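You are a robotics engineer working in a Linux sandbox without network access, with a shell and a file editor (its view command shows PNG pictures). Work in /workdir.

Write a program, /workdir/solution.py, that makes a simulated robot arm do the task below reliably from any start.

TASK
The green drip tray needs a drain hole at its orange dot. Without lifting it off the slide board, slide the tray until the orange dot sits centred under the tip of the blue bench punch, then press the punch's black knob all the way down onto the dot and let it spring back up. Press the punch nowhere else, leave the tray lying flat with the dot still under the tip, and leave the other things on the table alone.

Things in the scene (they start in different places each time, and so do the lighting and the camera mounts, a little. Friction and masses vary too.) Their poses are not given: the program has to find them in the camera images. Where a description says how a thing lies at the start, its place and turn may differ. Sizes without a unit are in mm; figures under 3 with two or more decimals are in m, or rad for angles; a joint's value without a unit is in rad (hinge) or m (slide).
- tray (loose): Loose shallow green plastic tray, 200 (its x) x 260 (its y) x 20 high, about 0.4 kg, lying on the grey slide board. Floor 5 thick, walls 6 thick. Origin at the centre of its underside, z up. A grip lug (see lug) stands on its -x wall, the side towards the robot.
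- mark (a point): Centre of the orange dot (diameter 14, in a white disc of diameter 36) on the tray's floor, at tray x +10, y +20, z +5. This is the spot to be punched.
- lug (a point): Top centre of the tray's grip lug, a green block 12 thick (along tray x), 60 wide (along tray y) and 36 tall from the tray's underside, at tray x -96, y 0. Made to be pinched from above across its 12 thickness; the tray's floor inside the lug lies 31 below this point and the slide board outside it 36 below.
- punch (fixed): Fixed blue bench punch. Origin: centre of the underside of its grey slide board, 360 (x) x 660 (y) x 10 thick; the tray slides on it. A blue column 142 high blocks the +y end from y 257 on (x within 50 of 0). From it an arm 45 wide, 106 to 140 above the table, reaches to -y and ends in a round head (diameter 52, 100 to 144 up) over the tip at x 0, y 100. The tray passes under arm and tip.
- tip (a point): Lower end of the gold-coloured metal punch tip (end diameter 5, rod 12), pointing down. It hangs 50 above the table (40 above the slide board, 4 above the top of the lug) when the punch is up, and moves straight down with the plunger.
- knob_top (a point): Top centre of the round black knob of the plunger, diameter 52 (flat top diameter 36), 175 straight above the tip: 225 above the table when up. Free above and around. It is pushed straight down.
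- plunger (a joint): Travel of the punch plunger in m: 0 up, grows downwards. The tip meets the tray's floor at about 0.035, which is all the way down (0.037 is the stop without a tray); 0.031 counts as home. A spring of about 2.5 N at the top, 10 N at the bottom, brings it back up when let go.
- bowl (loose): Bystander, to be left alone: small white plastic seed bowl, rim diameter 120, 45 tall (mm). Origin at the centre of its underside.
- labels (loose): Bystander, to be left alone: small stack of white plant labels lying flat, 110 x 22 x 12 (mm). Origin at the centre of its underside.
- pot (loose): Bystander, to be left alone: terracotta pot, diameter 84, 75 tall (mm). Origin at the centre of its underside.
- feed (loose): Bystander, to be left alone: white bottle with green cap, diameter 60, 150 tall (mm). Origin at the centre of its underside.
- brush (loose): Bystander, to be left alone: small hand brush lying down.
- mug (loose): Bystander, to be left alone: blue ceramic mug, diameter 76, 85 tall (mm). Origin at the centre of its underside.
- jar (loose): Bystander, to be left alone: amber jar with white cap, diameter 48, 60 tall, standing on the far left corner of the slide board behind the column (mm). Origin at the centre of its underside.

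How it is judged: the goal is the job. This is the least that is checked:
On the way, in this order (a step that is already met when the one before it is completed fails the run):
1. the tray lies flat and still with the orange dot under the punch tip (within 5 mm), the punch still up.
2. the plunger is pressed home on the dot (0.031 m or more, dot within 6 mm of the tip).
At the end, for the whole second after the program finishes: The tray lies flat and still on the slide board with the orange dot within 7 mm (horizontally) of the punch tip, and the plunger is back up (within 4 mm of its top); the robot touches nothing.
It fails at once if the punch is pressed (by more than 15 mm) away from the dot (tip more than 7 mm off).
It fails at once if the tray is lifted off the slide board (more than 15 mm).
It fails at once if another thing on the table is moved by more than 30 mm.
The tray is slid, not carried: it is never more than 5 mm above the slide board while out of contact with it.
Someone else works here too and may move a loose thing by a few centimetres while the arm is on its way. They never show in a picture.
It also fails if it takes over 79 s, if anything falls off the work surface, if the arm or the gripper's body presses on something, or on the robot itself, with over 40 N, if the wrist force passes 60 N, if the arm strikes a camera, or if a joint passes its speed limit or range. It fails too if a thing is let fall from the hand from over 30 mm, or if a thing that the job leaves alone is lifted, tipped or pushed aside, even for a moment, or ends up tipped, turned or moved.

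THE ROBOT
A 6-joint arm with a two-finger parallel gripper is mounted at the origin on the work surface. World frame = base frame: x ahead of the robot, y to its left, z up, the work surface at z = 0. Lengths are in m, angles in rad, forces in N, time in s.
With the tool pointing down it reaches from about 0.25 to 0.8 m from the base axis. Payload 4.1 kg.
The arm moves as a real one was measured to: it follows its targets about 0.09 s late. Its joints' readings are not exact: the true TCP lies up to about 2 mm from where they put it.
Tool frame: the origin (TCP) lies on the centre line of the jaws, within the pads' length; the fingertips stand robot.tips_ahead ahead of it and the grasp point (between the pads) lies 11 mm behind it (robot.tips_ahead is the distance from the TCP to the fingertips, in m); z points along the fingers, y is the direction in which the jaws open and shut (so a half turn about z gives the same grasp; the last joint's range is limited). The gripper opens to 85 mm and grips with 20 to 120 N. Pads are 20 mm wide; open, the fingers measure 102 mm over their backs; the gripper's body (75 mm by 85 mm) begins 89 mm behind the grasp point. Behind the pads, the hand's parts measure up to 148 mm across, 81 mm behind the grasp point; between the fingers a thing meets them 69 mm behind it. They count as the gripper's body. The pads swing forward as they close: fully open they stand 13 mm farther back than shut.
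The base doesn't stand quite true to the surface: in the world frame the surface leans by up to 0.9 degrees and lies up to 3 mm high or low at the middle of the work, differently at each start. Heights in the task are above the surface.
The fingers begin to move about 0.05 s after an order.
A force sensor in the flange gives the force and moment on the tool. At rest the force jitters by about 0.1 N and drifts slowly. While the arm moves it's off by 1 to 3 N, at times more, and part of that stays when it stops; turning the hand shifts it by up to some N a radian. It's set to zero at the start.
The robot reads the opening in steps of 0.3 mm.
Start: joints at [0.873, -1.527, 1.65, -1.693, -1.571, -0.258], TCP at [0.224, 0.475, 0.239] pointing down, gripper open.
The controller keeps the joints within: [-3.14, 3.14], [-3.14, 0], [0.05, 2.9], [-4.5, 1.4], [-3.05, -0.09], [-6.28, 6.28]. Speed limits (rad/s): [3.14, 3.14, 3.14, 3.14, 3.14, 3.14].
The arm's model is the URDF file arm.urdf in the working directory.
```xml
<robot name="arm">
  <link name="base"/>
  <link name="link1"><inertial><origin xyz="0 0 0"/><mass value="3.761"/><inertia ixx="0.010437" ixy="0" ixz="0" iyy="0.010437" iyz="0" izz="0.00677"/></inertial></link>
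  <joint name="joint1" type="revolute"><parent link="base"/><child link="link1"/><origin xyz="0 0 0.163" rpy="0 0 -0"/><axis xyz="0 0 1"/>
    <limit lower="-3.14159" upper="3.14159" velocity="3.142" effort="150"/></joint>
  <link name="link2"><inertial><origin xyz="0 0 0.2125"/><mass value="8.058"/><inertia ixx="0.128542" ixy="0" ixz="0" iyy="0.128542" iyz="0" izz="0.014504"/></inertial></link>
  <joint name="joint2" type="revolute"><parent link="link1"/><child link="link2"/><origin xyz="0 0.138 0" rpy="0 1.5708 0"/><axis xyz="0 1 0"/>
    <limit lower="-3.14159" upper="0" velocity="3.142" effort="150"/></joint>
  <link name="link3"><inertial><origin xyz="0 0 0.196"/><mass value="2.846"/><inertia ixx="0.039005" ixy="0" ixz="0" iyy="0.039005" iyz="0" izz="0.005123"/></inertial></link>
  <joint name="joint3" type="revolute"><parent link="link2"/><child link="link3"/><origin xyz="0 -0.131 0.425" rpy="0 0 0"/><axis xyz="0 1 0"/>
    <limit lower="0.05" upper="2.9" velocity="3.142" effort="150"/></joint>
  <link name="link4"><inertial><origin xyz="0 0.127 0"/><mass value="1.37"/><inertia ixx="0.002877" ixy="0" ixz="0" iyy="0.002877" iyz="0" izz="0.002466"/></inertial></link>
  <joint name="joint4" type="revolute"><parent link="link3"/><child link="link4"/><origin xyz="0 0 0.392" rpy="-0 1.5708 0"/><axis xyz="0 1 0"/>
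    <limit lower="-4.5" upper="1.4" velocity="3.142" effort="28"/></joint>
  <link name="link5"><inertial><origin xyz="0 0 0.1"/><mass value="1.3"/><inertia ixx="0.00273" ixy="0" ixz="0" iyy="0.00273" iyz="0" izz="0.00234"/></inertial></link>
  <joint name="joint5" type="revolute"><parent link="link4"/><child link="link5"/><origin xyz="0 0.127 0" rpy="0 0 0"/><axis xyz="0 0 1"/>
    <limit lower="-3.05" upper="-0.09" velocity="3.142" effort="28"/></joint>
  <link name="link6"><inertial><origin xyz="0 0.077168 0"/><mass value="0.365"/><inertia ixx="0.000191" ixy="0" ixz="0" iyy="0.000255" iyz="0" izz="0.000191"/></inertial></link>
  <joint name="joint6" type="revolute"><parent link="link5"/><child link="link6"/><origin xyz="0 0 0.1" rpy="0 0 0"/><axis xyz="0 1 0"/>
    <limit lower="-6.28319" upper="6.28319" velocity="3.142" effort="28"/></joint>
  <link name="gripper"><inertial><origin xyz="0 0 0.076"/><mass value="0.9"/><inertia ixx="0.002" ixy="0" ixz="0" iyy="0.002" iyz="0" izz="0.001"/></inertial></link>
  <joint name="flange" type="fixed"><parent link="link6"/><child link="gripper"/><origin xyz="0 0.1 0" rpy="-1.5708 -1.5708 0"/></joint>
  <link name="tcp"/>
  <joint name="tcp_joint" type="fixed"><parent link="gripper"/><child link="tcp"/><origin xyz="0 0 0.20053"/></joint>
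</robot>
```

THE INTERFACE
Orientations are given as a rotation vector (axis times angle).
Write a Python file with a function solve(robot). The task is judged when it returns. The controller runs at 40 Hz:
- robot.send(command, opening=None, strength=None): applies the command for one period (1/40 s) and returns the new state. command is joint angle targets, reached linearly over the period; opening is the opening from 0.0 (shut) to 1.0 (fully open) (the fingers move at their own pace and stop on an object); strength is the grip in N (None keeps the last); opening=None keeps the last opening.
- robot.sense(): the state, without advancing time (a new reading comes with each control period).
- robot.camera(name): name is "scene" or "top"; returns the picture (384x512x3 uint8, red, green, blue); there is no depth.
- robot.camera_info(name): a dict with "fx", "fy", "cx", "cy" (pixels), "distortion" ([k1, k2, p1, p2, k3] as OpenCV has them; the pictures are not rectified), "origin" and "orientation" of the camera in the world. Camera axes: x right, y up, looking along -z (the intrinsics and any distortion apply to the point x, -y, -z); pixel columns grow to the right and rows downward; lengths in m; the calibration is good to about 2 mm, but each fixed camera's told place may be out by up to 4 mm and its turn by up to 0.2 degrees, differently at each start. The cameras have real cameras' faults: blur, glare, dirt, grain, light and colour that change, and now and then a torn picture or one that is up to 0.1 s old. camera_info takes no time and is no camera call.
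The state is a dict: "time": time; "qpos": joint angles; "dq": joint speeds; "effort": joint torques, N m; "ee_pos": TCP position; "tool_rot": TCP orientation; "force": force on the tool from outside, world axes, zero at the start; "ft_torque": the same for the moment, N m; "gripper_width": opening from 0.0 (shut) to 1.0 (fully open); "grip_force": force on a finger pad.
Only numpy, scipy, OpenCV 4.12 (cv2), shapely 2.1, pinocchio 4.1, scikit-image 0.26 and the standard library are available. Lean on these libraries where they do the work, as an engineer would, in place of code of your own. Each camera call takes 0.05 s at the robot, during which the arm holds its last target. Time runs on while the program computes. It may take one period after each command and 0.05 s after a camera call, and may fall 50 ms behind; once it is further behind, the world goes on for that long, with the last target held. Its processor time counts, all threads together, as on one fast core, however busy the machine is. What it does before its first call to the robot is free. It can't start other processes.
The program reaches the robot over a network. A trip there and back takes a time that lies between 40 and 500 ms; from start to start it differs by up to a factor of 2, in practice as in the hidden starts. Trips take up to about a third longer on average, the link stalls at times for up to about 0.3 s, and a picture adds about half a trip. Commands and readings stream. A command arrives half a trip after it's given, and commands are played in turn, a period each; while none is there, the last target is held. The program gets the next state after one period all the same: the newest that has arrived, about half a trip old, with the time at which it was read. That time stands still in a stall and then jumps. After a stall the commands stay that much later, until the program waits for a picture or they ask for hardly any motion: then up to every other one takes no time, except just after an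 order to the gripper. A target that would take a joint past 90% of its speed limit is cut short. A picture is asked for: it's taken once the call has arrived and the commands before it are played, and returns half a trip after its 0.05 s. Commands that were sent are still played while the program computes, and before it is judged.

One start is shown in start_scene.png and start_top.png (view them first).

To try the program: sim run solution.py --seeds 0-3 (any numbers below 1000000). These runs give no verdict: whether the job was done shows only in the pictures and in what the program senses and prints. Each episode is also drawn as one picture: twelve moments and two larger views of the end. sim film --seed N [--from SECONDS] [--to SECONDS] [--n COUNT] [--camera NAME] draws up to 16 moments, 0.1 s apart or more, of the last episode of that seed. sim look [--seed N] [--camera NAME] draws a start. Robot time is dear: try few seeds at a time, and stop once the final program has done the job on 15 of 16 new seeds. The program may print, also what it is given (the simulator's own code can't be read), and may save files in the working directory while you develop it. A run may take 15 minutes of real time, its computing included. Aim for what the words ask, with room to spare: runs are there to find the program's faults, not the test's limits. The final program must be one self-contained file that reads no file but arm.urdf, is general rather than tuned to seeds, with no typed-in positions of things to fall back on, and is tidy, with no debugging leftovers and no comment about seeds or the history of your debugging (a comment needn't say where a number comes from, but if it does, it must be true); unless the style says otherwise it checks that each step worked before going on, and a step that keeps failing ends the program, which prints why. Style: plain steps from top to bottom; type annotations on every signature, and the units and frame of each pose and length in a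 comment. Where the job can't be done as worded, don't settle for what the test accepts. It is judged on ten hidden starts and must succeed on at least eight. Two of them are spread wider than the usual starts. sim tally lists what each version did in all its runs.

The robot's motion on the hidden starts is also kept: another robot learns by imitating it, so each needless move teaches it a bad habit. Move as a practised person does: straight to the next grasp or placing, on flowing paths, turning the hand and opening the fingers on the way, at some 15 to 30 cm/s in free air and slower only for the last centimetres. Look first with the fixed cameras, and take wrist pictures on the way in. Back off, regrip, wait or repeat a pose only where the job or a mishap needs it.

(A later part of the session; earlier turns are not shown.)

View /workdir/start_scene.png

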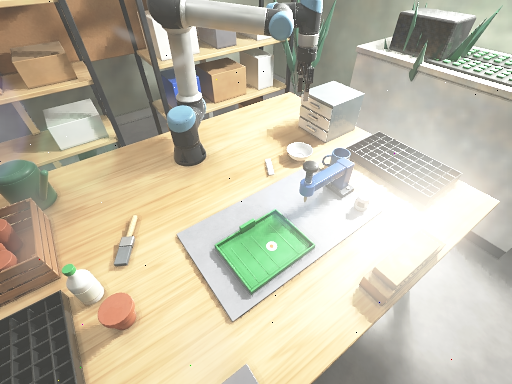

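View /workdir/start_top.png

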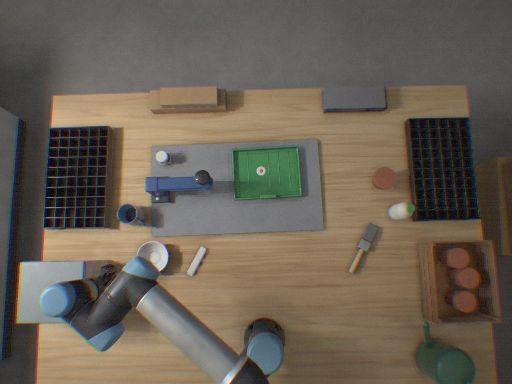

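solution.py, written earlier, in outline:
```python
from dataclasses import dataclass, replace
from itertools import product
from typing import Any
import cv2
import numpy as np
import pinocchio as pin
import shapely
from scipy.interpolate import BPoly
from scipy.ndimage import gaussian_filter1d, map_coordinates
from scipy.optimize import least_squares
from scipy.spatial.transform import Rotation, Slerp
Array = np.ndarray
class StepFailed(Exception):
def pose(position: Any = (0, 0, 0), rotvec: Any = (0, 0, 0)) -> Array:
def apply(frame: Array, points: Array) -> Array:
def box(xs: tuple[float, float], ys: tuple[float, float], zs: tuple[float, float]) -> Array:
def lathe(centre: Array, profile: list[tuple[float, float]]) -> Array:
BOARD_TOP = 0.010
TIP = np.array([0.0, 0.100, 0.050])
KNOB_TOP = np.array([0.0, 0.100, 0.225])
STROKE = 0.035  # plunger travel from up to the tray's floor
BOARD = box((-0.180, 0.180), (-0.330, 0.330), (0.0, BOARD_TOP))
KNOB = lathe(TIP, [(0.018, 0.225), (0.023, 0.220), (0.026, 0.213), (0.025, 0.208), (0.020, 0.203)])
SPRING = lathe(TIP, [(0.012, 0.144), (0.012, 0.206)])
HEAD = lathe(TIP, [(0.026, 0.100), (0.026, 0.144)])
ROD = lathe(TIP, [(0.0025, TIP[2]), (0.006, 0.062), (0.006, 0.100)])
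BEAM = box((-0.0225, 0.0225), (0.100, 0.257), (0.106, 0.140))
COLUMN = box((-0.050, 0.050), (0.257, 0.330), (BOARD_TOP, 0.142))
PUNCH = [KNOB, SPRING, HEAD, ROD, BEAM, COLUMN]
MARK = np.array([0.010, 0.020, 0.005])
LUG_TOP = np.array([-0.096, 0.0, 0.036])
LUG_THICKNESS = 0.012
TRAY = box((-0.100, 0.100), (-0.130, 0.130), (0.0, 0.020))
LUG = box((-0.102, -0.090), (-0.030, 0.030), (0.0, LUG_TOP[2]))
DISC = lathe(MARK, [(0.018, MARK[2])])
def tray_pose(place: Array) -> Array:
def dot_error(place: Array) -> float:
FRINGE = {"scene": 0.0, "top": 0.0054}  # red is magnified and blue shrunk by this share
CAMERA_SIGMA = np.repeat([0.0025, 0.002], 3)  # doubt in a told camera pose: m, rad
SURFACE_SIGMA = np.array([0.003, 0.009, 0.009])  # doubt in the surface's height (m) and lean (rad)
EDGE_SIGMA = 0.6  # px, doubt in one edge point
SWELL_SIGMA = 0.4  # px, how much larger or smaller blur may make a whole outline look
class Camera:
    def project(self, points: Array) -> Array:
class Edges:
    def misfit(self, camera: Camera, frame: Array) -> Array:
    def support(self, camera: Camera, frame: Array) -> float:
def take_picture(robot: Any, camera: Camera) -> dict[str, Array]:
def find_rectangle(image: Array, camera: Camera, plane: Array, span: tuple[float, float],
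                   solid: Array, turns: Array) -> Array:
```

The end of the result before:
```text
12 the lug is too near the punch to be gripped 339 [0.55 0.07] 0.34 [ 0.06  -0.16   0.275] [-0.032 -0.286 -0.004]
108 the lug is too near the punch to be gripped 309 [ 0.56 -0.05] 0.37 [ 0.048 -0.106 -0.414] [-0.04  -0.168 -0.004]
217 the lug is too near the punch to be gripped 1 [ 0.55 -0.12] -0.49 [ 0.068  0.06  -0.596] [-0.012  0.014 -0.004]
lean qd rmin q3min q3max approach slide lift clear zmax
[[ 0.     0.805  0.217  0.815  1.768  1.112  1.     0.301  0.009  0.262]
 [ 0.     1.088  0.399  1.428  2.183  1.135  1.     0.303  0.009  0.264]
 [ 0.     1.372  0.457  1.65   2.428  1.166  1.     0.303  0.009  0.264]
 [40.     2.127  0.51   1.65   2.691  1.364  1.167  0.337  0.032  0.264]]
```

```bash
cd /workdir; cat solution.py dev/wrap.txt > dev/trial.py; sim run dev/trial.py --seeds 1-2
```

```text
seed 1: ran (18.84 s, 0.33 s of it while the program computed)
  peaks (forces smoothed over 0.04 s; joint_speed as a share of its limit): {'wrist_N': 28.97, 'joint_speed': 0.29}
  printed:
    dot error 0.0008712877662507175 [-0.0100883   0.07919084 -0.00611051]
    dot error 0.0007741567094729249 [-0.01049833  0.07939258 -0.00284634]
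    dot error 0.0008120300662667815 [-0.01048815  0.07934105 -0.00262928]
    saved 87766
seed 2: ran (19.74 s, 0.28 s of it while the program computed)
  peaks (forces smoothed over 0.04 s; joint_speed as a share of its limit): {'wrist_N': 25.1, 'joint_speed': 0.29}
  printed:
    dot error 0.0022449682656576347 [-0.00878988  0.07824318 -0.00565426]
    dot error 0.000121749321487392 [-0.01006226  0.08016656 -0.00515646]
    dot error 0.0003303516565589452 [-0.01038302  0.08010619 -0.00307154]
    dot error 0.00031949864828111036 [-0.01037743  0.08010779 -0.0033376 ]
    saved 67910
seed 1 drawn, picture: /workdir/pics/film_8_1.png
seed 2 drawn, picture: /workdir/pics/film_8_2.png
2 run
```

View /workdir/pics/film_8_1.png

```bash
cd /workdir; cat > dev/an.py <<'E'
import sys,pickle,numpy as np; sys.path.insert(0,'/workdir'); import solution as S, pinocchio as pin
np.set_printoptions(precision=1,suppress=True,linewidth=200)
m=pin.buildModelFromUrdf('/workdir/arm.urdf'); dd=m.createData(); f=m.getFrameId('tcp')
def load(k):
    d=pickle.load(open(f'/workdir/dev/runs/r{k}.pkl','rb')); B=d['ev'][0][3][0]; Bi=np.linalg.inv(B); rows=[]
    for q,o,st in d['log']:
        pin.framesForwardKinematics(m,dd,q)
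        rows.append([st['time'],*S.apply(Bi,dd.oMf[f].translation)*1e3,*S.apply(Bi,st['ee_pos'])*1e3,*(st['force']@B[:3,:3]),st['gripper_width']*85,st['grip_force']])
    return d,np.array(rows)
if __name__=='__main__':
    d,r=load(sys.argv[1]); n=int(sys.argv[2])
    for e in d['ev']: print(e[0],e[1],e[2],e[3]*[1e3,1e3,57.3] if e[0]=='look_at_tray' else '')
    for i in range(int(sys.argv[3]) if len(sys.argv)>3 else 90,len(r),n): print(i,'%.2f'%r[i,0],r[i,1:4],r[i,4:7],r[i,7:10],r[i,10:])
E
python3 dev/an.py 87766 4; python3 dev/an.py 67910 4
```

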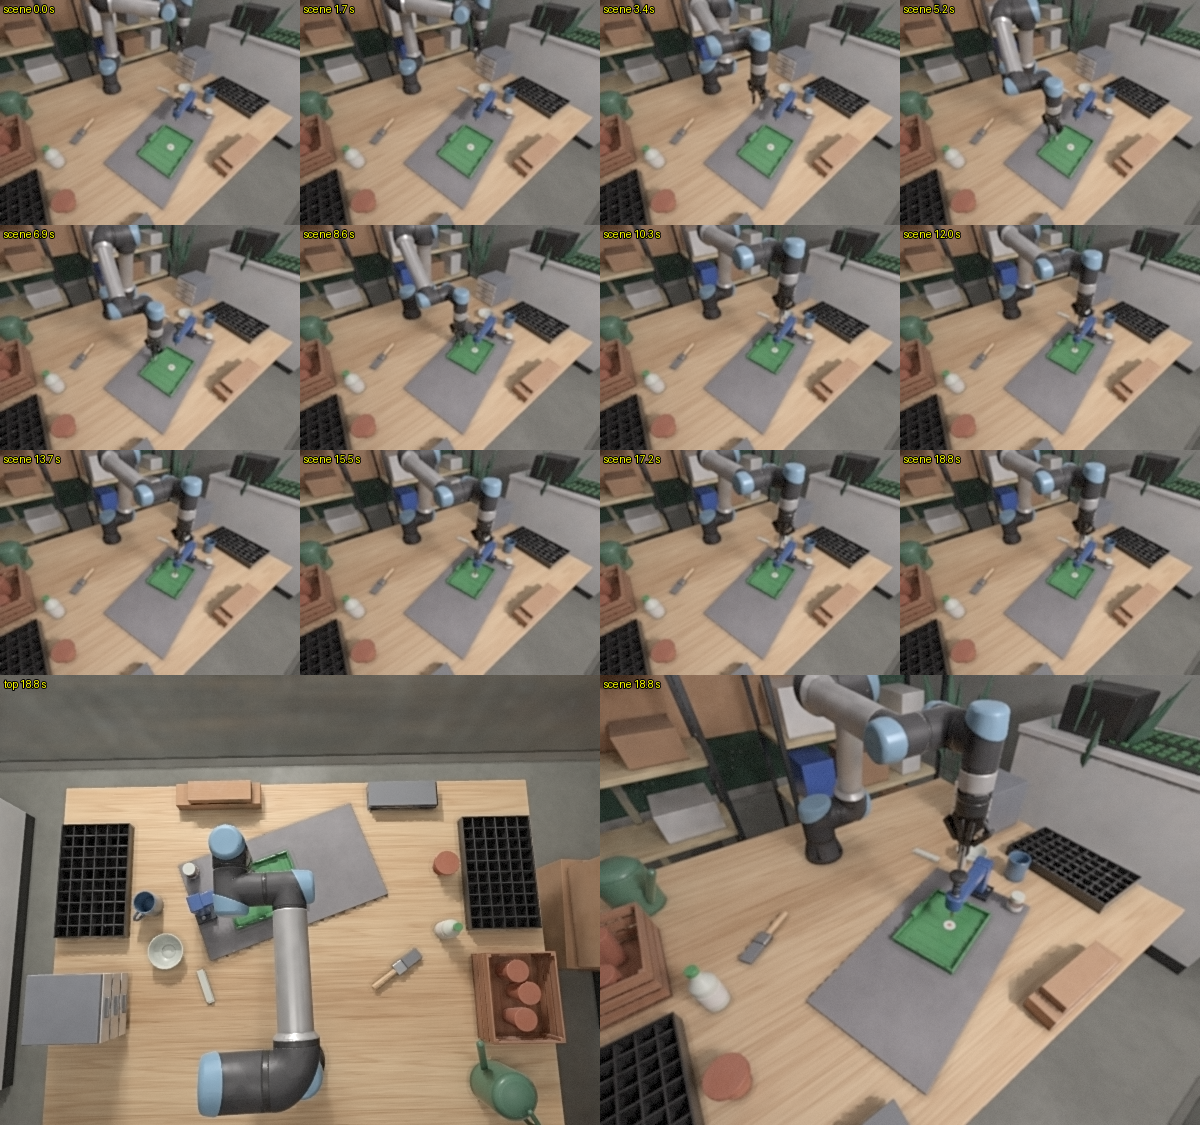

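```text
survey 0 0 
look_at_tray 113 113 [ 46.2 -71.5  -2.5]
look_at_tray 170 170 [ 46.9 -72.4  -3. ]
grip_lug 0 171 
look_at_tray 230 230 [-10.1  79.2  -0.4]
slide_tray 171 230 
go_to_knob 230 297 
look_at_tray 297 297 [-10.5  79.4  -0.2]
press_knob 297 551 
look_at_tray 551 551 [-10.5  79.3  -0.2]
90 3.25 [-67.2 -38.5 174.8] [-99.3  53.7 202.2] [ 4.4  3.2 -1.5] [48.  0.]
94 3.37 [-58.8 -59.7 158.9] [-89.1  23.5 196.1] [ 1.7  2.4 -0.9] [48.  0.]
98 3.47 [-52.8 -73.2 135.7] [-80.2  -2.  189.3] [3.3 2.6 0.6] [48.  0.]
102 3.57 [-50.3 -77.5 109.1] [-71.3 -26.8 180.3] [ 1.7  2.5 -1.7] [48.  0.]
106 3.66 [-49.8 -78.   90.1] [-63.3 -47.9 168.4] [ 3.2  2.3 -0.8] [48.  0.]
110 3.77 [-49.8 -78.   84.2] [-55.3 -67.2 147.3] [4.7 2.4 0.1] [48.  0.]
114 4.30 [-49.8 -77.9  84. ] [-49.8 -77.9  84. ] [3.7 3.3 0.1] [48.  0.]
118 4.40 [-50.1 -77.5  82.6] [-49.8 -78.   84. ] [3.7 3.1 0.1] [48.  0.]
122 4.50 [-50.2 -77.3  77.3] [-49.8 -78.   84. ] [4.  3.3 0.4] [48.  0.]
126 4.60 [-50.2 -77.3  69.8] [-49.8 -77.9  84. ] [ 4.2  3.  -0. ] [48.  0.]
130 4.71 [-50.2 -77.3  62. ] [-49.9 -77.6  82.7] [3.9 2.1 0.3] [48.  0.]
134 4.82 [-50.2 -77.2  54.3] [-50.  -77.4  77.6] [4.3 3.3 0.3] [48.  0.]
138 4.90 [-50.2 -77.2  46.6] [-50.1 -77.3  72.5] [3.7 3.2 0.8] [48.  0.]
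142 5.01 [-50.2 -77.2  39.3] [-50.2 -77.3  64.5] [3.4 3.2 0.5] [48.  0.]
146 5.10 [-50.2 -77.2  35. ] [-50.2 -77.3  58.9] [4.3 3.8 0.3] [48.  0.]
150 5.20 [-50.2 -77.2  34. ] [-50.1 -77.3  51.7] [3.8 3.4 0.4] [48.  0.]
154 5.31 [-50.2 -77.2  34. ] [-50.2 -77.3  43.4] [3.4 3.4 0.1] [48.  0.]
158 5.40 [-50.2 -77.2  34. ] [-50.3 -77.2  37.6] [ 3.5  2.5 -0.5] [48.  0.]
162 5.52 [-50.2 -77.2  34. ] [-50.3 -77.2  34.3] [3.8 2.8 0.4] [48.  0.]
166 5.62 [-50.2 -77.2  34. ] [-50.2 -77.2  34. ] [3.8 3.2 0.1] [37.1  0. ]
170 6.16 [-50.2 -77.2  34. ] [-50.1 -77.3  34.2] [4.  3.1 2.7] [ 9.1 42.4]
174 6.26 [-50.6 -76.3  34. ] [-50.1 -77.3  34.2] [3.6 3.5 2.4] [ 9.1 42.4]
178 6.36 [-53.  -69.9  34. ] [-50.1 -77.3  34.2] [4.  3.4 2.6] [ 9.1 42.4]
182 6.47 [-58. -57.  34.] [-50.1 -77.3  34.2] [3.9 3.6 2.6] [ 9.1 42.4]
186 6.58 [-63.6 -42.3  34. ] [-50.1 -77.1  34.2] [4.3 2.5 2. ] [ 9.1 42.3]
190 6.67 [-69.3 -27.5  34. ] [-51.1 -75.   34.2] [4.3 0.4 2.2] [ 9.1 42.3]
194 6.77 [-74.9 -12.8  34. ] [-54.3 -66.7  34.1] [4.5 0.3 2.4] [ 9.1 42.3]
198 6.87 [-80.6   1.9  34. ] [-59.4 -53.3  34.2] [5.8 2.  1.5] [ 9.1 42.3]
202 6.95 [-86.3  16.6  34. ] [-64.  -41.1  34.2] [3.  2.9 2. ] [ 9.1 42.3]
206 7.05 [-91.9  31.4  34. ] [-69.7 -26.3  34.2] [5.5 1.4 0.8] [ 9.1 42.3]
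210 7.14 [-97.6  46.1  34. ] [-74.8 -12.8  34.2] [4.8 3.  2.2] [ 9.1 42.3]
214 7.28 [-102.9   59.9   34. ] [-82.4   6.8  34.2] [4.5 0.3 1.4] [ 9.1 42.4]
218 7.38 [-106.    68.2   34. ] [-88.   21.5  34.2] [3.6 1.7 2.7] [ 9.1 42.4]
222 7.42 [-106.7   70.    34. ] [-90.3  27.6  34.3] [4.2 1.5 2.2] [ 9.1 42.4]
226 7.57 [-106.8   70.    34. ] [-98.7  49.6  34.3] [3.5 1.8 2.5] [ 9.1 42.4]
230 8.06 [-106.8   70.    34. ] [-106.4   69.7   34.3] [4.7 2.  4.4] [ 9.1 42.5]
234 8.18 [-106.8   70.    34. ] [-106.4   69.7   34.4] [5.4 1.6 4.1] [ 9.1 42.5]
238 8.28 [-106.8   70.    34. ] [-106.4   69.7   34.4] [4.7 1.8 3.9] [ 9.1 42.5]
242 8.38 [-106.8   70.    34.7] [-106.5   69.8   34.3] [ 4.5  3.  -1.7] [11.7  6.9]
246 8.48 [-106.8   70.    43.5] [-106.8   70.    34. ] [ 4.3  3.2 -0. ] [26.9  0. ]
250 8.59 [-107.    70.    65.3] [-106.7   70.    34. ] [4.4 3.2 0.1] [28.  0.]
254 8.68 [-107.5   70.1   92.7] [-106.8   70.    34.3] [ 4.3  3.3 -0.6] [28.  0.]
258 8.78 [-107.9   70.5  120.3] [-107.1   70.1   38.5] [ 4.4  3.3 -2.1] [28.  0.]
262 8.89 [-107.6   71.5  148. ] [-107.    70.    53.2] [ 3.2  2.6 -3.2] [28.  0.]
266 8.97 [-105.2   73.5  175.4] [-107.4   70.1   68.5] [ 3.4  2.6 -1.5] [28.  0.]
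270 9.07 [-98.7  77.1 202. ] [-107.4   70.1   95.3] [ 4.2  3.2 -0.7] [16.  0.]
274 9.19 [-86.5  82.5 226.1] [-107.6   70.8  129.9] [4.6 2.9 1.2] [0.3 0. ]
278 9.29 [-68.8  88.9 246.2] [-106.6   72.1  157.5] [ 5.1  4.4 -0.1] [0. 0.]
282 9.39 [-46.1  95.1 260.5] [-102.9   74.6  184.7] [ 2.5  3.3 -1.4] [0. 0.]
286 9.49 [-20.2  99.4 262.2] [-94.3  78.8 210.5] [ 3.   4.2 -1.4] [0. 0.]
290 9.58 [ -4.4 100.  252.2] [-81.5  84.  231.7] [3.3 5.1 2.2] [0. 0.]
294 9.67 [ -0.2 100.  248.2] [-66.1  89.3 247.7] [3.9 2.5 0.4] [0. 0.]
298 10.24 [ -0. 100. 248.] [  0. 100. 248.] [4.3 3.2 0.5] [0. 0.]
302 10.32 [ -0. 100. 248.] [  0. 100. 248.] [4.2 3.2 0.4] [0. 0.]
306 10.44 [ -0.  100.  246.9] [ -0. 100. 248.] [4.5 3.1 0.5] [0. 0.]
310 10.53 [ -0.  100.  243.5] [ -0. 100. 248.] [ 4.4  2.9 -0.1] [0. 0.]
314 10.64 [ -0.  100.  238.7] [  0. 100. 248.] [4.1 2.8 0.3] [0. 0.]
318 10.73 [ -0.  100.  233.7] [  0.  100.  247.5] [4.1 3.  0.3] [0. 0.]
322 10.82 [ -0.  100.  228.7] [  0.1 100.  246.3] [4.  3.9 0.5] [0. 0.]
326 10.89 [ -0.  100.  223.8] [  0.  100.  243.7] [4.3 3.6 0.2] [0. 0.]
330 11.01 [ -0.  100.  218.8] [  0.  100.  238.2] [ 3.7  3.3 -0. ] [0. 0.]
334 11.12 [ -0.  100.  213.8] [  0.  100.  232.5] [3.6 3.7 2.6] [0.  1.4]
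338 11.19 [ -0.  100.  209.5] [  0.  100.  229.3] [2.3 4.2 4.8] [0. 2.]
342 11.29 [ -0.  100.  207.3] [  0.  100.  224.5] [2.2 3.8 5.3] [0.  2.5]
346 11.44 [ -0. 100. 207.] [  0.  100.  217.2] [0.8 3.1 6.4] [0.  3.3]
350 11.54 [ -0.  100.  206.7] [  0.  100.  212.5] [0.2 4.1 7.9] [0.  3.8]
354 11.63 [ -0.  100.  206.4] [  0.  100.  209.3] [0.5 4.1 8.1] [0.  4.1]
358 11.72 [ -0.  100.  206.1] [  0. 100. 208.] [0.8 3.4 8.3] [0.  4.2]
362 11.83 [ -0.  100.  205.8] [  0.  100.  207.5] [0.4 4.  8.5] [0.  4.2]
366 11.93 [ -0.  100.  205.5] [  0.1 100.  207.3] [0.5 3.9 8.6] [0.  4.3]
370 12.03 [ -0.  100.  205.2] [  0.1 100.  207. ] [0.7 3.6 8.4] [0.  4.3]
374 12.14 [ -0.  100.  204.9] [  0.1 100.  206.7] [0.3 4.1 8.5] [0.  4.3]
378 12.22 [ -0.  100.  204.6] [  0.1 100.  206.5] [0.8 3.9 8.9] [0.  4.4]
382 12.33 [ -0.  100.  204.3] [  0.  100.  206.1] [0.4 3.6 9.1] [0.  4.4]
386 12.42 [ -0. 100. 204.] [  0.1 100.  205.9] [0.1 3.6 9.4] [0.  4.4]
390 12.54 [ -0.  100.  203.7] [  0.1 100.  205.5] [0.1 4.2 9.3] [0.  4.5]
394 12.63 [ -0.  100.  203.4] [  0.1 100.  205.2] [ 0.1  4.3 10. ] [0.  4.5]
398 12.74 [ -0.  100.  203.1] [  0.1 100.  204.9] [-0.2  4.1 10. ] [0.  4.5]
402 12.83 [ -0.  100.  202.8] [  0.1 100.  204.6] [-0.   4.3  9.5] [0.  4.6]
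406 12.94 [ -0.  100.  202.5] [  0.  100.  204.3] [0.3 4.3 9.7] [0.  4.6]
410 13.03 [ -0.  100.  202.2] [  0.1 100.  204.1] [0.2 4.3 9.9] [0.  4.6]
414 13.11 [ -0.  100.  201.9] [  0.1 100.  203.8] [ 0.1  4.6 10. ] [0.  4.6]
418 13.19 [ -0.  100.  201.6] [  0.1 100.  203.6] [-0.1  4.3  9.6] [0.  4.7]
422 13.28 [ -0.  100.  201.3] [  0.1 100.  203.3] [-0.1  4.3  9.8] [0.  4.7]
426 13.38 [ -0. 100. 201.] [  0.1 100.  203.1] [ 0.2  4.6 10.1] [0.  4.7]
430 13.53 [ -0.  100.  200.7] [  0.1 100.  202.6] [0.2 4.4 9.8] [0.  4.8]
434 13.63 [ -0.  100.  200.4] [  0.1 100.  202.3] [-0.2  4.1  9.9] [0.  4.8]
438 13.73 [ -0.  100.  200.1] [  0.1 100.  202. ] [ 0.   4.5 10.2] [0.  4.8]
442 13.84 [ -0.  100.  199.8] [  0.1 100.  201.7] [0.1 4.4 9.5] [0.  4.9]
446 13.93 [ -0.  100.  199.5] [  0.  100.  201.4] [ 0.1  4.7 10.1] [0.  4.9]
450 14.04 [ -0.  100.  199.2] [  0.1 100.  201.1] [ 0.1  4.4 10.4] [0.  4.9]
454 14.12 [ -0.  100.  198.9] [  0.1 100.  200.8] [ 0.1  4.3 10. ] [0. 5.]
458 14.20 [ -0.  100.  198.6] [  0.1 100.  200.6] [ 0.3  4.6 10.3] [0. 5.]
462 14.32 [ -0.  100.  198.3] [  0.1 100.  200.3] [-0.1  4.8 10.5] [0. 5.]
466 14.40 [ -0. 100. 198.] [  0.1 100.  200. ] [-0.2  4.7 10.4] [0.  5.1]
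470 14.53 [ -0.  100.  197.7] [  0.1 100.  199.7] [-0.6  4.9 10.2] [0.  5.1]
474 14.63 [ -0.  100.  197.4] [  0.1 100.  199.3] [-0.2  4.2 10.2] [0.  5.1]
478 14.73 [ -0.  100.  197.1] [  0.1 100.  199. ] [-0.5  5.  10.5] [0.  5.2]
482 14.82 [ -0.  100.  196.8] [  0.1 100.  198.8] [-0.5  4.4 10.4] [0.  5.2]
486 14.93 [ -0.  100.  196.5] [  0.1 100.  198.5] [-0.6  5.  10.7] [0.  5.2]
490 15.01 [ -0.  100.  196.2] [  0.1 100.  198.3] [-0.8  4.4 11.9] [0.  5.9]
494 15.13 [ -0.  100.  195.9] [  0.1 100.  198.2] [-2.3  5.  15.6] [0.  7.6]
498 15.21 [ -0.  100.  195.6] [  0.1 100.  198.1] [-3.4  5.  17.2] [0.  8.6]
502 15.33 [ -0.  100.  195.6] [  0.1 100.  198. ] [-4.6  5.5 20.4] [ 0.  10.2]
506 15.43 [ -0.  100.  195.6] [  0.2 100.  197.9] [-5.3  5.4 23.2] [ 0.  11.5]
510 15.53 [ -0.  100.  195.6] [  0.2 100.  197.8] [-6.7  6.  25.7] [ 0.  12.8]
514 16.10 [ -0.  100.  196.1] [  0.2 100.  197.8] [-6.9  6.  26.9] [ 0.  13.3]
518 16.17 [ -0.  100.  199.5] [  0.2 100.  197.8] [-7.   6.  26.8] [ 0.  13.3]
522 16.29 [ -0.  100.  206.3] [  0.2 100.  197.8] [-6.9  6.  26.4] [ 0.  13.1]
526 16.38 [ -0. 100. 214.] [  0.1 100.  197.9] [-4.4  5.1 18.9] [0.  9.4]
530 16.47 [ -0.  100.  221.8] [ -0.  100.  198.6] [0.3 4.2 8.6] [0.  4.8]
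534 16.60 [ -0.  100.  229.6] [  0.  100.  203.2] [1.  4.3 7.5] [0.  4.2]
538 16.66 [ -0.  100.  237.3] [  0.  100.  207.2] [0.7 4.  7.3] [0.  3.8]
542 16.79 [ -0.  100.  244.1] [  0.  100.  217.3] [1.8 3.9 5. ] [0.  2.7]
546 16.90 [ -0.  100.  247.5] [  0.1 100.  225.5] [3.4 3.2 3. ] [0.  1.7]
550 17.00 [ -0. 100. 248.] [  0.1 100.  233.2] [3.5 3.6 2.3] [0.  0.9]
survey 0 0 
look_at_tray 118 118 [  35.7 -101.1  -18.1]
look_at_tray 175 175 [  34.8 -101.1  -18.4]
grip_lug 0 176 
look_at_tray 235 235 [-8.8 78.2 -0.3]
look_at_tray 258 258 [-10.1  80.2  -0.3]
slide_tray 176 258 
go_to_knob 258 325 
look_at_tray 325 325 [-10.4  80.1  -0.2]
press_knob 325 599 
look_at_tray 599 599 [-10.4  80.1  -0.2]
90 3.08 [-119.5  -42.3  189.7] [-193.4    5.7  207.6] [ 0.  -0.3 -0.1] [48.  0.]
94 3.22 [-97.7 -56.3 179.7] [-162.6  -14.2  201.9] [ 1.2 -2.6 -0.4] [48.  0.]
98 3.33 [-78.1 -68.9 164.7] [-137.9  -30.1  195.7] [ 1.3 -1.6  0.4] [48.  0.]
102 3.43 [-64.6 -77.6 142.3] [-113.5  -45.8  187.3] [-1.1 -0.6  0.7] [48.  0.]
106 3.52 [-59.6 -80.8 115.5] [-95.6 -57.3 178.2] [0.4 1.1 1.9] [48.  0.]
110 3.61 [-58.9 -81.2  93.5] [-78.1 -68.6 163.9] [ 0.6 -2.5  1.4] [48.  0.]
114 3.73 [-58.9 -81.3  84.7] [-63.6 -78.  137.3] [ 0.9 -3.4  1.7] [48.  0.]
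118 4.17 [-58.9 -81.2  84. ] [-59.  -81.3  84. ] [ 0.3 -1.8  0. ] [48.  0.]
122 4.23 [-58.8 -81.   83.1] [-58.9 -81.3  84. ] [ 0.1 -1.8  0.7] [48.  0.]
126 4.38 [-58.7 -80.9  78.8] [-58.9 -81.2  84. ] [ 0.3 -1.3  0.5] [48.  0.]
130 4.47 [-58.7 -80.9  71.6] [-58.8 -81.1  83.8] [-0.  -1.2  0.9] [48.  0.]
134 4.57 [-58.7 -80.9  63.9] [-58.7 -81.   82.3] [ 0.2 -0.9  0.5] [48.  0.]
138 4.67 [-58.7 -80.9  56.2] [-58.6 -80.9  78.4] [ 0.4 -1.   1.5] [48.  0.]
142 4.73 [-58.7 -80.9  48.5] [-58.6 -80.9  73.9] [ 1.1 -0.8  1.5] [48.  0.]
146 4.73 [-58.7 -80.9  41. ] [-58.6 -80.9  73.9] [ 1.1 -0.8  1.5] [48.  0.]
150 4.97 [-58.7 -80.9  35.7] [-58.9 -80.9  57.2] [-0.1 -2.  -1.3] [48.  0.]
154 5.06 [-58.7 -80.9  34.1] [-58.7 -80.9  55.2] [-0.1 -1.5  0.6] [48.  0.]
158 5.13 [-58.7 -80.9  34. ] [-58.6 -80.9  50.8] [ 0.2 -2.2  0.1] [48.  0.]
162 5.26 [-58.7 -80.9  34. ] [-58.7 -80.9  41.6] [ 0.4 -0.9  0.3] [48.  0.]
166 5.37 [-58.7 -80.9  34. ] [-58.8 -80.9  36. ] [-0.7 -1.3 -0.6] [48.  0.]
170 5.46 [-58.7 -80.9  34. ] [-58.8 -80.9  34.2] [-0.2 -1.3 -0.1] [48.  0.]
174 5.58 [-58.7 -80.9  34. ] [-58.7 -80.9  34. ] [-0.3 -1.6  0.3] [32.3  0. ]
178 6.08 [-58.8 -80.5  34. ] [-58.5 -80.8  34.3] [ 0.2 -1.4  4.3] [ 9.1 42.1]
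182 6.19 [-60.3 -75.7  34. ] [-58.4 -80.8  34.3] [-0.3 -1.1  4.8] [ 9.1 42.1]
186 6.30 [-64.  -63.8  34. ] [-58.4 -80.8  34.3] [ 0.5 -1.9  4.2] [ 9.1 42.1]
190 6.39 [-68.6 -48.9  34. ] [-58.8 -79.6  34.3] [ 1.  -4.6  2.8] [ 9.1 42.1]
194 6.46 [-73.2 -33.8  34. ] [-59.9 -75.8  34.3] [ 0.5 -4.5  4.3] [ 9.1 42.2]
198 6.58 [-77.9 -18.8  34. ] [-64.4 -61.2  34.3] [ 1.9 -3.6  2.8] [ 9.1 42.1]
202 6.66 [-82.5  -3.7  34. ] [-67.8 -50.1  34.3] [ 0.7 -5.1  2.5] [ 9.1 42.1]
206 6.80 [-87.1  11.3  34. ] [-74.4 -28.8  34.3] [ 1.7 -0.9  3.1] [ 9.1 42.1]
210 6.89 [-91.8  26.4  34. ] [-78.2 -16.8  34.3] [ 1.5 -3.6  5.1] [ 9.1 42.1]
214 6.95 [-96.4  41.4  34. ] [-80.7  -8.5  34.2] [ 1.  -2.8  3.6] [ 9.1 42.1]
218 7.10 [-100.9   56.1   34. ] [-87.7  13.9  34.2] [ 0.4 -2.3  3.1] [ 9.1 42. ]
222 7.19 [-104.1   66.4   34. ] [-91.9  27.7  34.2] [ 1.3 -2.1  2.3] [ 9.1 42. ]
226 7.29 [-105.1   69.5   34. ] [-96.6  42.8  34.2] [ 0.8 -3.5  3.2] [ 9.1 42. ]
230 7.35 [-105.1   69.7   34. ] [-99.2  51.3  34.2] [-1.  -2.3  1.7] [ 9.1 42. ]
234 7.49 [-105.1   69.7   34. ] [-103.9   66.2   34.2] [ 0.4 -1.   3. ] [ 9.1 42. ]
238 7.92 [-105.2   69.8   34. ] [-104.9   69.6   34.2] [ 0.4 -2.8  3.1] [ 9.1 42.1]
242 8.04 [-105.7   70.5   34. ] [-104.8   69.6   34.2] [ 0.6 -2.7  3.4] [ 9.1 42.1]
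246 8.09 [-106.3   71.3   34. ] [-104.8   69.6   34.2] [ 0.4 -2.9  3.4] [ 9.1 42.1]
250 8.24 [-106.4   71.5   34. ] [-105.1   70.    34.2] [ 1.  -2.6  2.4] [ 9.1 42. ]
254 8.31 [-106.4   71.5   34. ] [-105.5   70.5   34.2] [ 1.  -2.2  2.1] [ 9.1 42. ]
258 8.77 [-106.4   71.5   34. ] [-106.1   71.4   34.2] [ 1.5 -2.6  2.3] [ 9.1 42. ]
262 8.86 [-106.4   71.5   34. ] [-106.1   71.4   34.2] [ 1.6 -2.3  2.5] [ 9.1 42. ]
266 8.96 [-106.4   71.5   34. ] [-106.1   71.4   34.2] [ 1.4 -2.3  2.6] [ 9.1 42. ]
270 9.06 [-106.4   71.5   34.7] [-106.4   71.5   34. ] [ 0.5 -1.1  0.1] [20.  0.]
274 9.16 [-106.5   71.5   43.5] [-106.4   71.5   34. ] [ 0.7 -1.  -0.3] [28.  0.]
278 9.26 [-106.7   71.5   65.3] [-106.5   71.5   34.1] [ 0.4 -0.7 -0.4] [28.  0.]
282 9.35 [-107.2   71.6   92.6] [-106.6   71.4   36.1] [ 0.4 -0.2 -0.5] [28.  0.]
286 9.45 [-107.6   72.   120.2] [-106.9   71.3   46.1] [ 0.5 -0.2 -1.7] [28.  0.]
290 9.55 [-107.3   72.9  147.8] [-106.9   71.4   68.1] [ 1.3  0.2 -2. ] [28.  0.]
294 9.62 [-105.    74.8  175.2] [-107.    71.6   86. ] [ 0.4 -1.7 -1.4] [20.8  0. ]
298 9.77 [-98.6  78.2 201.8] [-107.4   72.3  127.4] [ 0.9 -1.5 -1.3] [0.3 0. ]
302 9.87 [-86.4  83.3 225.9] [-106.8   73.1  146.8] [-0.1 -0.7 -2.3] [0. 0.]
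306 9.96 [-68.7  89.4 246.1] [-106.2   74.   164.7] [ 0.9 -2.3 -0.7] [0. 0.]
310 10.02 [-46.1  95.4 260.5] [-103.7   75.5  180. ] [-2.  -0.7  1.5] [0. 0.]
314 10.16 [-20.2  99.4 262.2] [-91.2  81.4 216.5] [-1.1 -0.7  0.8] [0. 0.]
318 10.24 [ -4.3 100.  252.1] [-78.7  86.1 235.1] [-0.1 -3.   1. ] [0. 0.]
322 10.36 [ -0.2 100.  248.2] [-55.1  93.2 255.4] [ 0.7 -1.6  1.5] [0. 0.]
326 10.89 [ -0. 100. 248.] [  0.  100.  247.9] [ 0.5 -0.6  0.4] [0. 0.]
330 10.94 [ -0. 100. 248.] [ -0. 100. 248.] [ 0.2 -0.6  0. ] [0. 0.]
334 11.08 [ -0.  100.  246.9] [ -0. 100. 248.] [ 0.4 -0.7  0.1] [0. 0.]
338 11.15 [ -0.  100.  243.5] [ -0. 100. 248.] [ 0.5 -0.7 -0.5] [0. 0.]
342 11.28 [ -0.  100.  238.7] [  0.  100.  247.7] [-0.3 -0.5  0.8] [0. 0.]
346 11.37 [ -0.  100.  233.7] [  0.1 100.  246.3] [ 0.6 -1.2  0.3] [0. 0.]
350 11.48 [ -0.  100.  228.7] [  0.  100.  243.2] [ 0.2 -0.7  0.5] [0. 0.]
354 11.57 [ -0.  100.  223.8] [  0.  100.  239.1] [ 0.7 -0.6 -0.2] [0. 0.]
358 11.69 [ -0.  100.  218.8] [ -0.  100.  233.2] [ 0.4 -1.1 -0.1] [0. 0.]
362 11.77 [ -0.  100.  213.8] [  0.1 100.  229.6] [-1.  -0.7  4.4] [-0.   1.7]
366 11.88 [ -0.  100.  209.5] [  0.1 100.  224.1] [-0.7 -1.9  5. ] [-0.   2.3]
370 11.98 [ -0.  100.  207.3] [  0.1 100.  219.2] [-2.1 -1.6  6.7] [-0.   2.9]
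374 12.08 [ -0. 100. 207.] [  0.1 100.  214.3] [-2.1 -1.4  6.7] [-0.   3.4]
378 12.18 [ -0.  100.  206.7] [  0.1 100.  210.2] [-1.8 -1.2  7.5] [-0.   3.8]
382 12.28 [ -0.  100.  206.4] [  0.1 100.  208.2] [-1.5 -2.2  8. ] [-0.  4.]
386 12.38 [ -0.  100.  206.1] [  0.1 100.  207.6] [-2.1 -2.1  8.3] [-0.  4.]
390 12.48 [ -0.  100.  205.8] [  0.1 100.  207.3] [-1.9 -2.1  8.2] [-0.   4.1]
394 12.58 [ -0.  100.  205.5] [  0.1 100.  207. ] [-2.1 -2.3  8.2] [-0.   4.1]
398 12.68 [ -0.  100.  205.2] [  0.1 100.  206.7] [-2.3 -2.2  8.5] [-0.   4.1]
402 12.79 [ -0.  100.  204.9] [  0.1 100.  206.4] [-2.4 -2.3  8.5] [-0.   4.2]
406 12.87 [ -0.  100.  204.6] [  0.1 100.  206.2] [-2.8 -2.1  9.1] [-0.   4.2]
410 12.98 [ -0.  100.  204.3] [  0.1 100.  205.8] [-2.2 -2.6  8.3] [-0.   4.2]
414 13.07 [ -0. 100. 204.] [  0.1 100.  205.6] [-2.3 -2.2  8.3] [-0.   4.2]
418 13.18 [ -0.  100.  203.7] [  0.1 100.  205.2] [-2.5 -2.5  8.5] [-0.   4.3]
422 13.28 [ -0.  100.  203.4] [  0.1 100.  205. ] [-2.7 -2.   9.3] [-0.   4.3]
426 13.34 [ -0.  100.  203.1] [  0.1 100.  204.8] [-2.4 -2.5  9. ] [-0.   4.3]
430 13.45 [ -0.  100.  202.8] [  0.1 100.  204.5] [-2.8 -2.9  9. ] [-0.   4.4]
434 13.57 [ -0.  100.  202.5] [  0.1 100.  204.1] [-2.7 -2.7  8.9] [-0.   4.4]
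438 13.69 [ -0.  100.  202.2] [  0.1 100.  203.7] [-2.6 -2.4  9.1] [-0.   4.4]
442 13.77 [ -0.  100.  201.9] [  0.1 100.  203.5] [-2.7 -2.1  8.6] [-0.   4.5]
446 13.85 [ -0.  100.  201.6] [  0.1 100.  203.3] [-2.5 -2.7  9.1] [-0.   4.5]
450 13.97 [ -0.  100.  201.3] [  0.1 100.  203. ] [-2.5 -2.3  8.9] [-0.   4.5]
454 14.08 [ -0. 100. 201.] [  0.1 100.  202.7] [-2.8 -2.2  9. ] [-0.   4.6]
458 14.18 [ -0.  100.  200.7] [  0.1 100.  202.4] [-2.7 -2.2  9.1] [-0.   4.6]
462 14.26 [ -0.  100.  200.4] [  0.1 100.  202.2] [-2.6 -2.1  9.3] [-0.   4.6]
466 14.38 [ -0.  100.  200.1] [  0.1 100.  201.8] [-2.7 -2.2  9.4] [-0.   4.7]
470 14.46 [ -0.  100.  199.8] [  0.1 100.  201.6] [-3.  -1.9  9.6] [-0.   4.7]
474 14.58 [ -0.  100.  199.5] [  0.1 100.  201.2] [-3.2 -2.1  9.3] [-0.   4.7]
478 14.66 [ -0.  100.  199.2] [  0.1 100.  200.9] [-2.9 -1.5  9.8] [-0.   4.7]
482 14.78 [ -0.  100.  198.9] [  0.1 100.  200.6] [-3.  -2.3  9.9] [-0.   4.8]
486 14.87 [ -0.  100.  198.6] [  0.1 100.  200.3] [-2.8 -2.2  9.6] [-0.   4.8]
490 14.99 [ -0.  100.  198.3] [  0.1 100.  200. ] [-3.1 -2.5  9.8] [-0.   4.9]
494 15.06 [ -0. 100. 198.] [  0.1 100.  199.8] [-3.3 -2.4  9.9] [-0.   4.9]
498 15.18 [ -0.  100.  197.7] [  0.1 100.  199.4] [-3.5 -2.1  9.8] [-0.   4.9]
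502 15.28 [ -0.  100.  197.4] [  0.1 100.  199.1] [-3.5 -2.5  9.9] [-0.   4.9]
506 15.38 [ -0.  100.  197.1] [  0.1 100.  198.8] [-3.7 -2.2 10. ] [-0.  5.]
510 15.47 [ -0.  100.  196.8] [  0.1 100.  198.5] [-3.6 -2.6 10.7] [-0.  5.]
514 15.58 [ -0.  100.  196.5] [  0.1 100.  198.2] [-3.5 -2.2 10.6] [-0.  5.]
518 15.67 [ -0.  100.  196.2] [  0.1 100.  198. ] [-3.4 -1.8 10.7] [-0.   5.1]
522 15.78 [ -0.  100.  195.9] [  0.1 100.  197.6] [-3.6 -2.2 10.8] [-0.   5.1]
526 15.88 [ -0.  100.  195.6] [  0.1 100.  197.3] [-3.6 -2.1 10.5] [-0.   5.1]
530 15.98 [ -0.  100.  195.3] [  0.1 100.  197.1] [-3.6 -2.2 10.7] [-0.   5.2]
534 16.07 [ -0. 100. 195.] [  0.1 100.  196.8] [-3.9 -2.4 11.1] [-0.   5.2]
538 16.16 [ -0.  100.  194.7] [  0.1 100.  196.5] [-4.1 -2.5 11. ] [-0.   5.2]
542 16.27 [ -0.  100.  194.4] [  0.2 100.  196.3] [-4.3 -2.9 13.4] [-0.   6.5]
546 16.39 [ -0.  100.  194.1] [  0.2 100.1 196.2] [-5.5 -3.8 17.3] [-0.   8.2]
550 16.48 [ -0.  100.  194.1] [  0.2 100.  196.1] [-6.7 -4.  19.6] [-0.   9.5]
554 16.59 [ -0.  100.  194.1] [  0.2 100.1 196. ] [-7.5 -4.5 22.5] [ 0. 11.]
558 16.68 [ -0.  100.  194.1] [  0.2 100.1 196. ] [-8.4 -5.3 23.9] [ 0.  11.7]
562 17.10 [ -0.  100.  194.6] [  0.2 100.1 196. ] [-8.3 -4.9 23.5] [ 0.  11.6]
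566 17.18 [ -0.  100.  198.1] [  0.2 100.1 196. ] [-8.4 -5.2 23.5] [ 0.  11.6]
570 17.32 [ -0.  100.  205.1] [  0.2 100.1 196.1] [-7.2 -4.3 19.9] [0.  9.8]
574 17.43 [ -0.  100.  213.1] [  0.1 100.  196.3] [-4.9 -3.3 12.3] [0.  6.2]
578 17.51 [ -0. 100. 221.] [  0.1 100.  198.1] [-2.  -2.1  8. ] [0.  4.6]
582 17.61 [ -0. 100. 229.] [  0.1  99.9 204.1] [-1.3 -2.2  8.5] [0.  3.9]
586 17.71 [ -0. 100. 237.] [  0.1 100.  211.7] [-0.7 -3.1  5.3] [0. 3.]
590 17.81 [ -0. 100. 244.] [  0.1 100.  219.6] [-1.1 -1.4  4.4] [0.  2.2]
594 17.93 [ -0.  100.  247.5] [  0.1 100.  228.8] [-0.7 -2.2  2. ] [-0.   1.2]
598 18.00 [ -0. 100. 248.] [  0.  100.  234.6] [ 0.3 -0.9 -0. ] [0. 0.]
```

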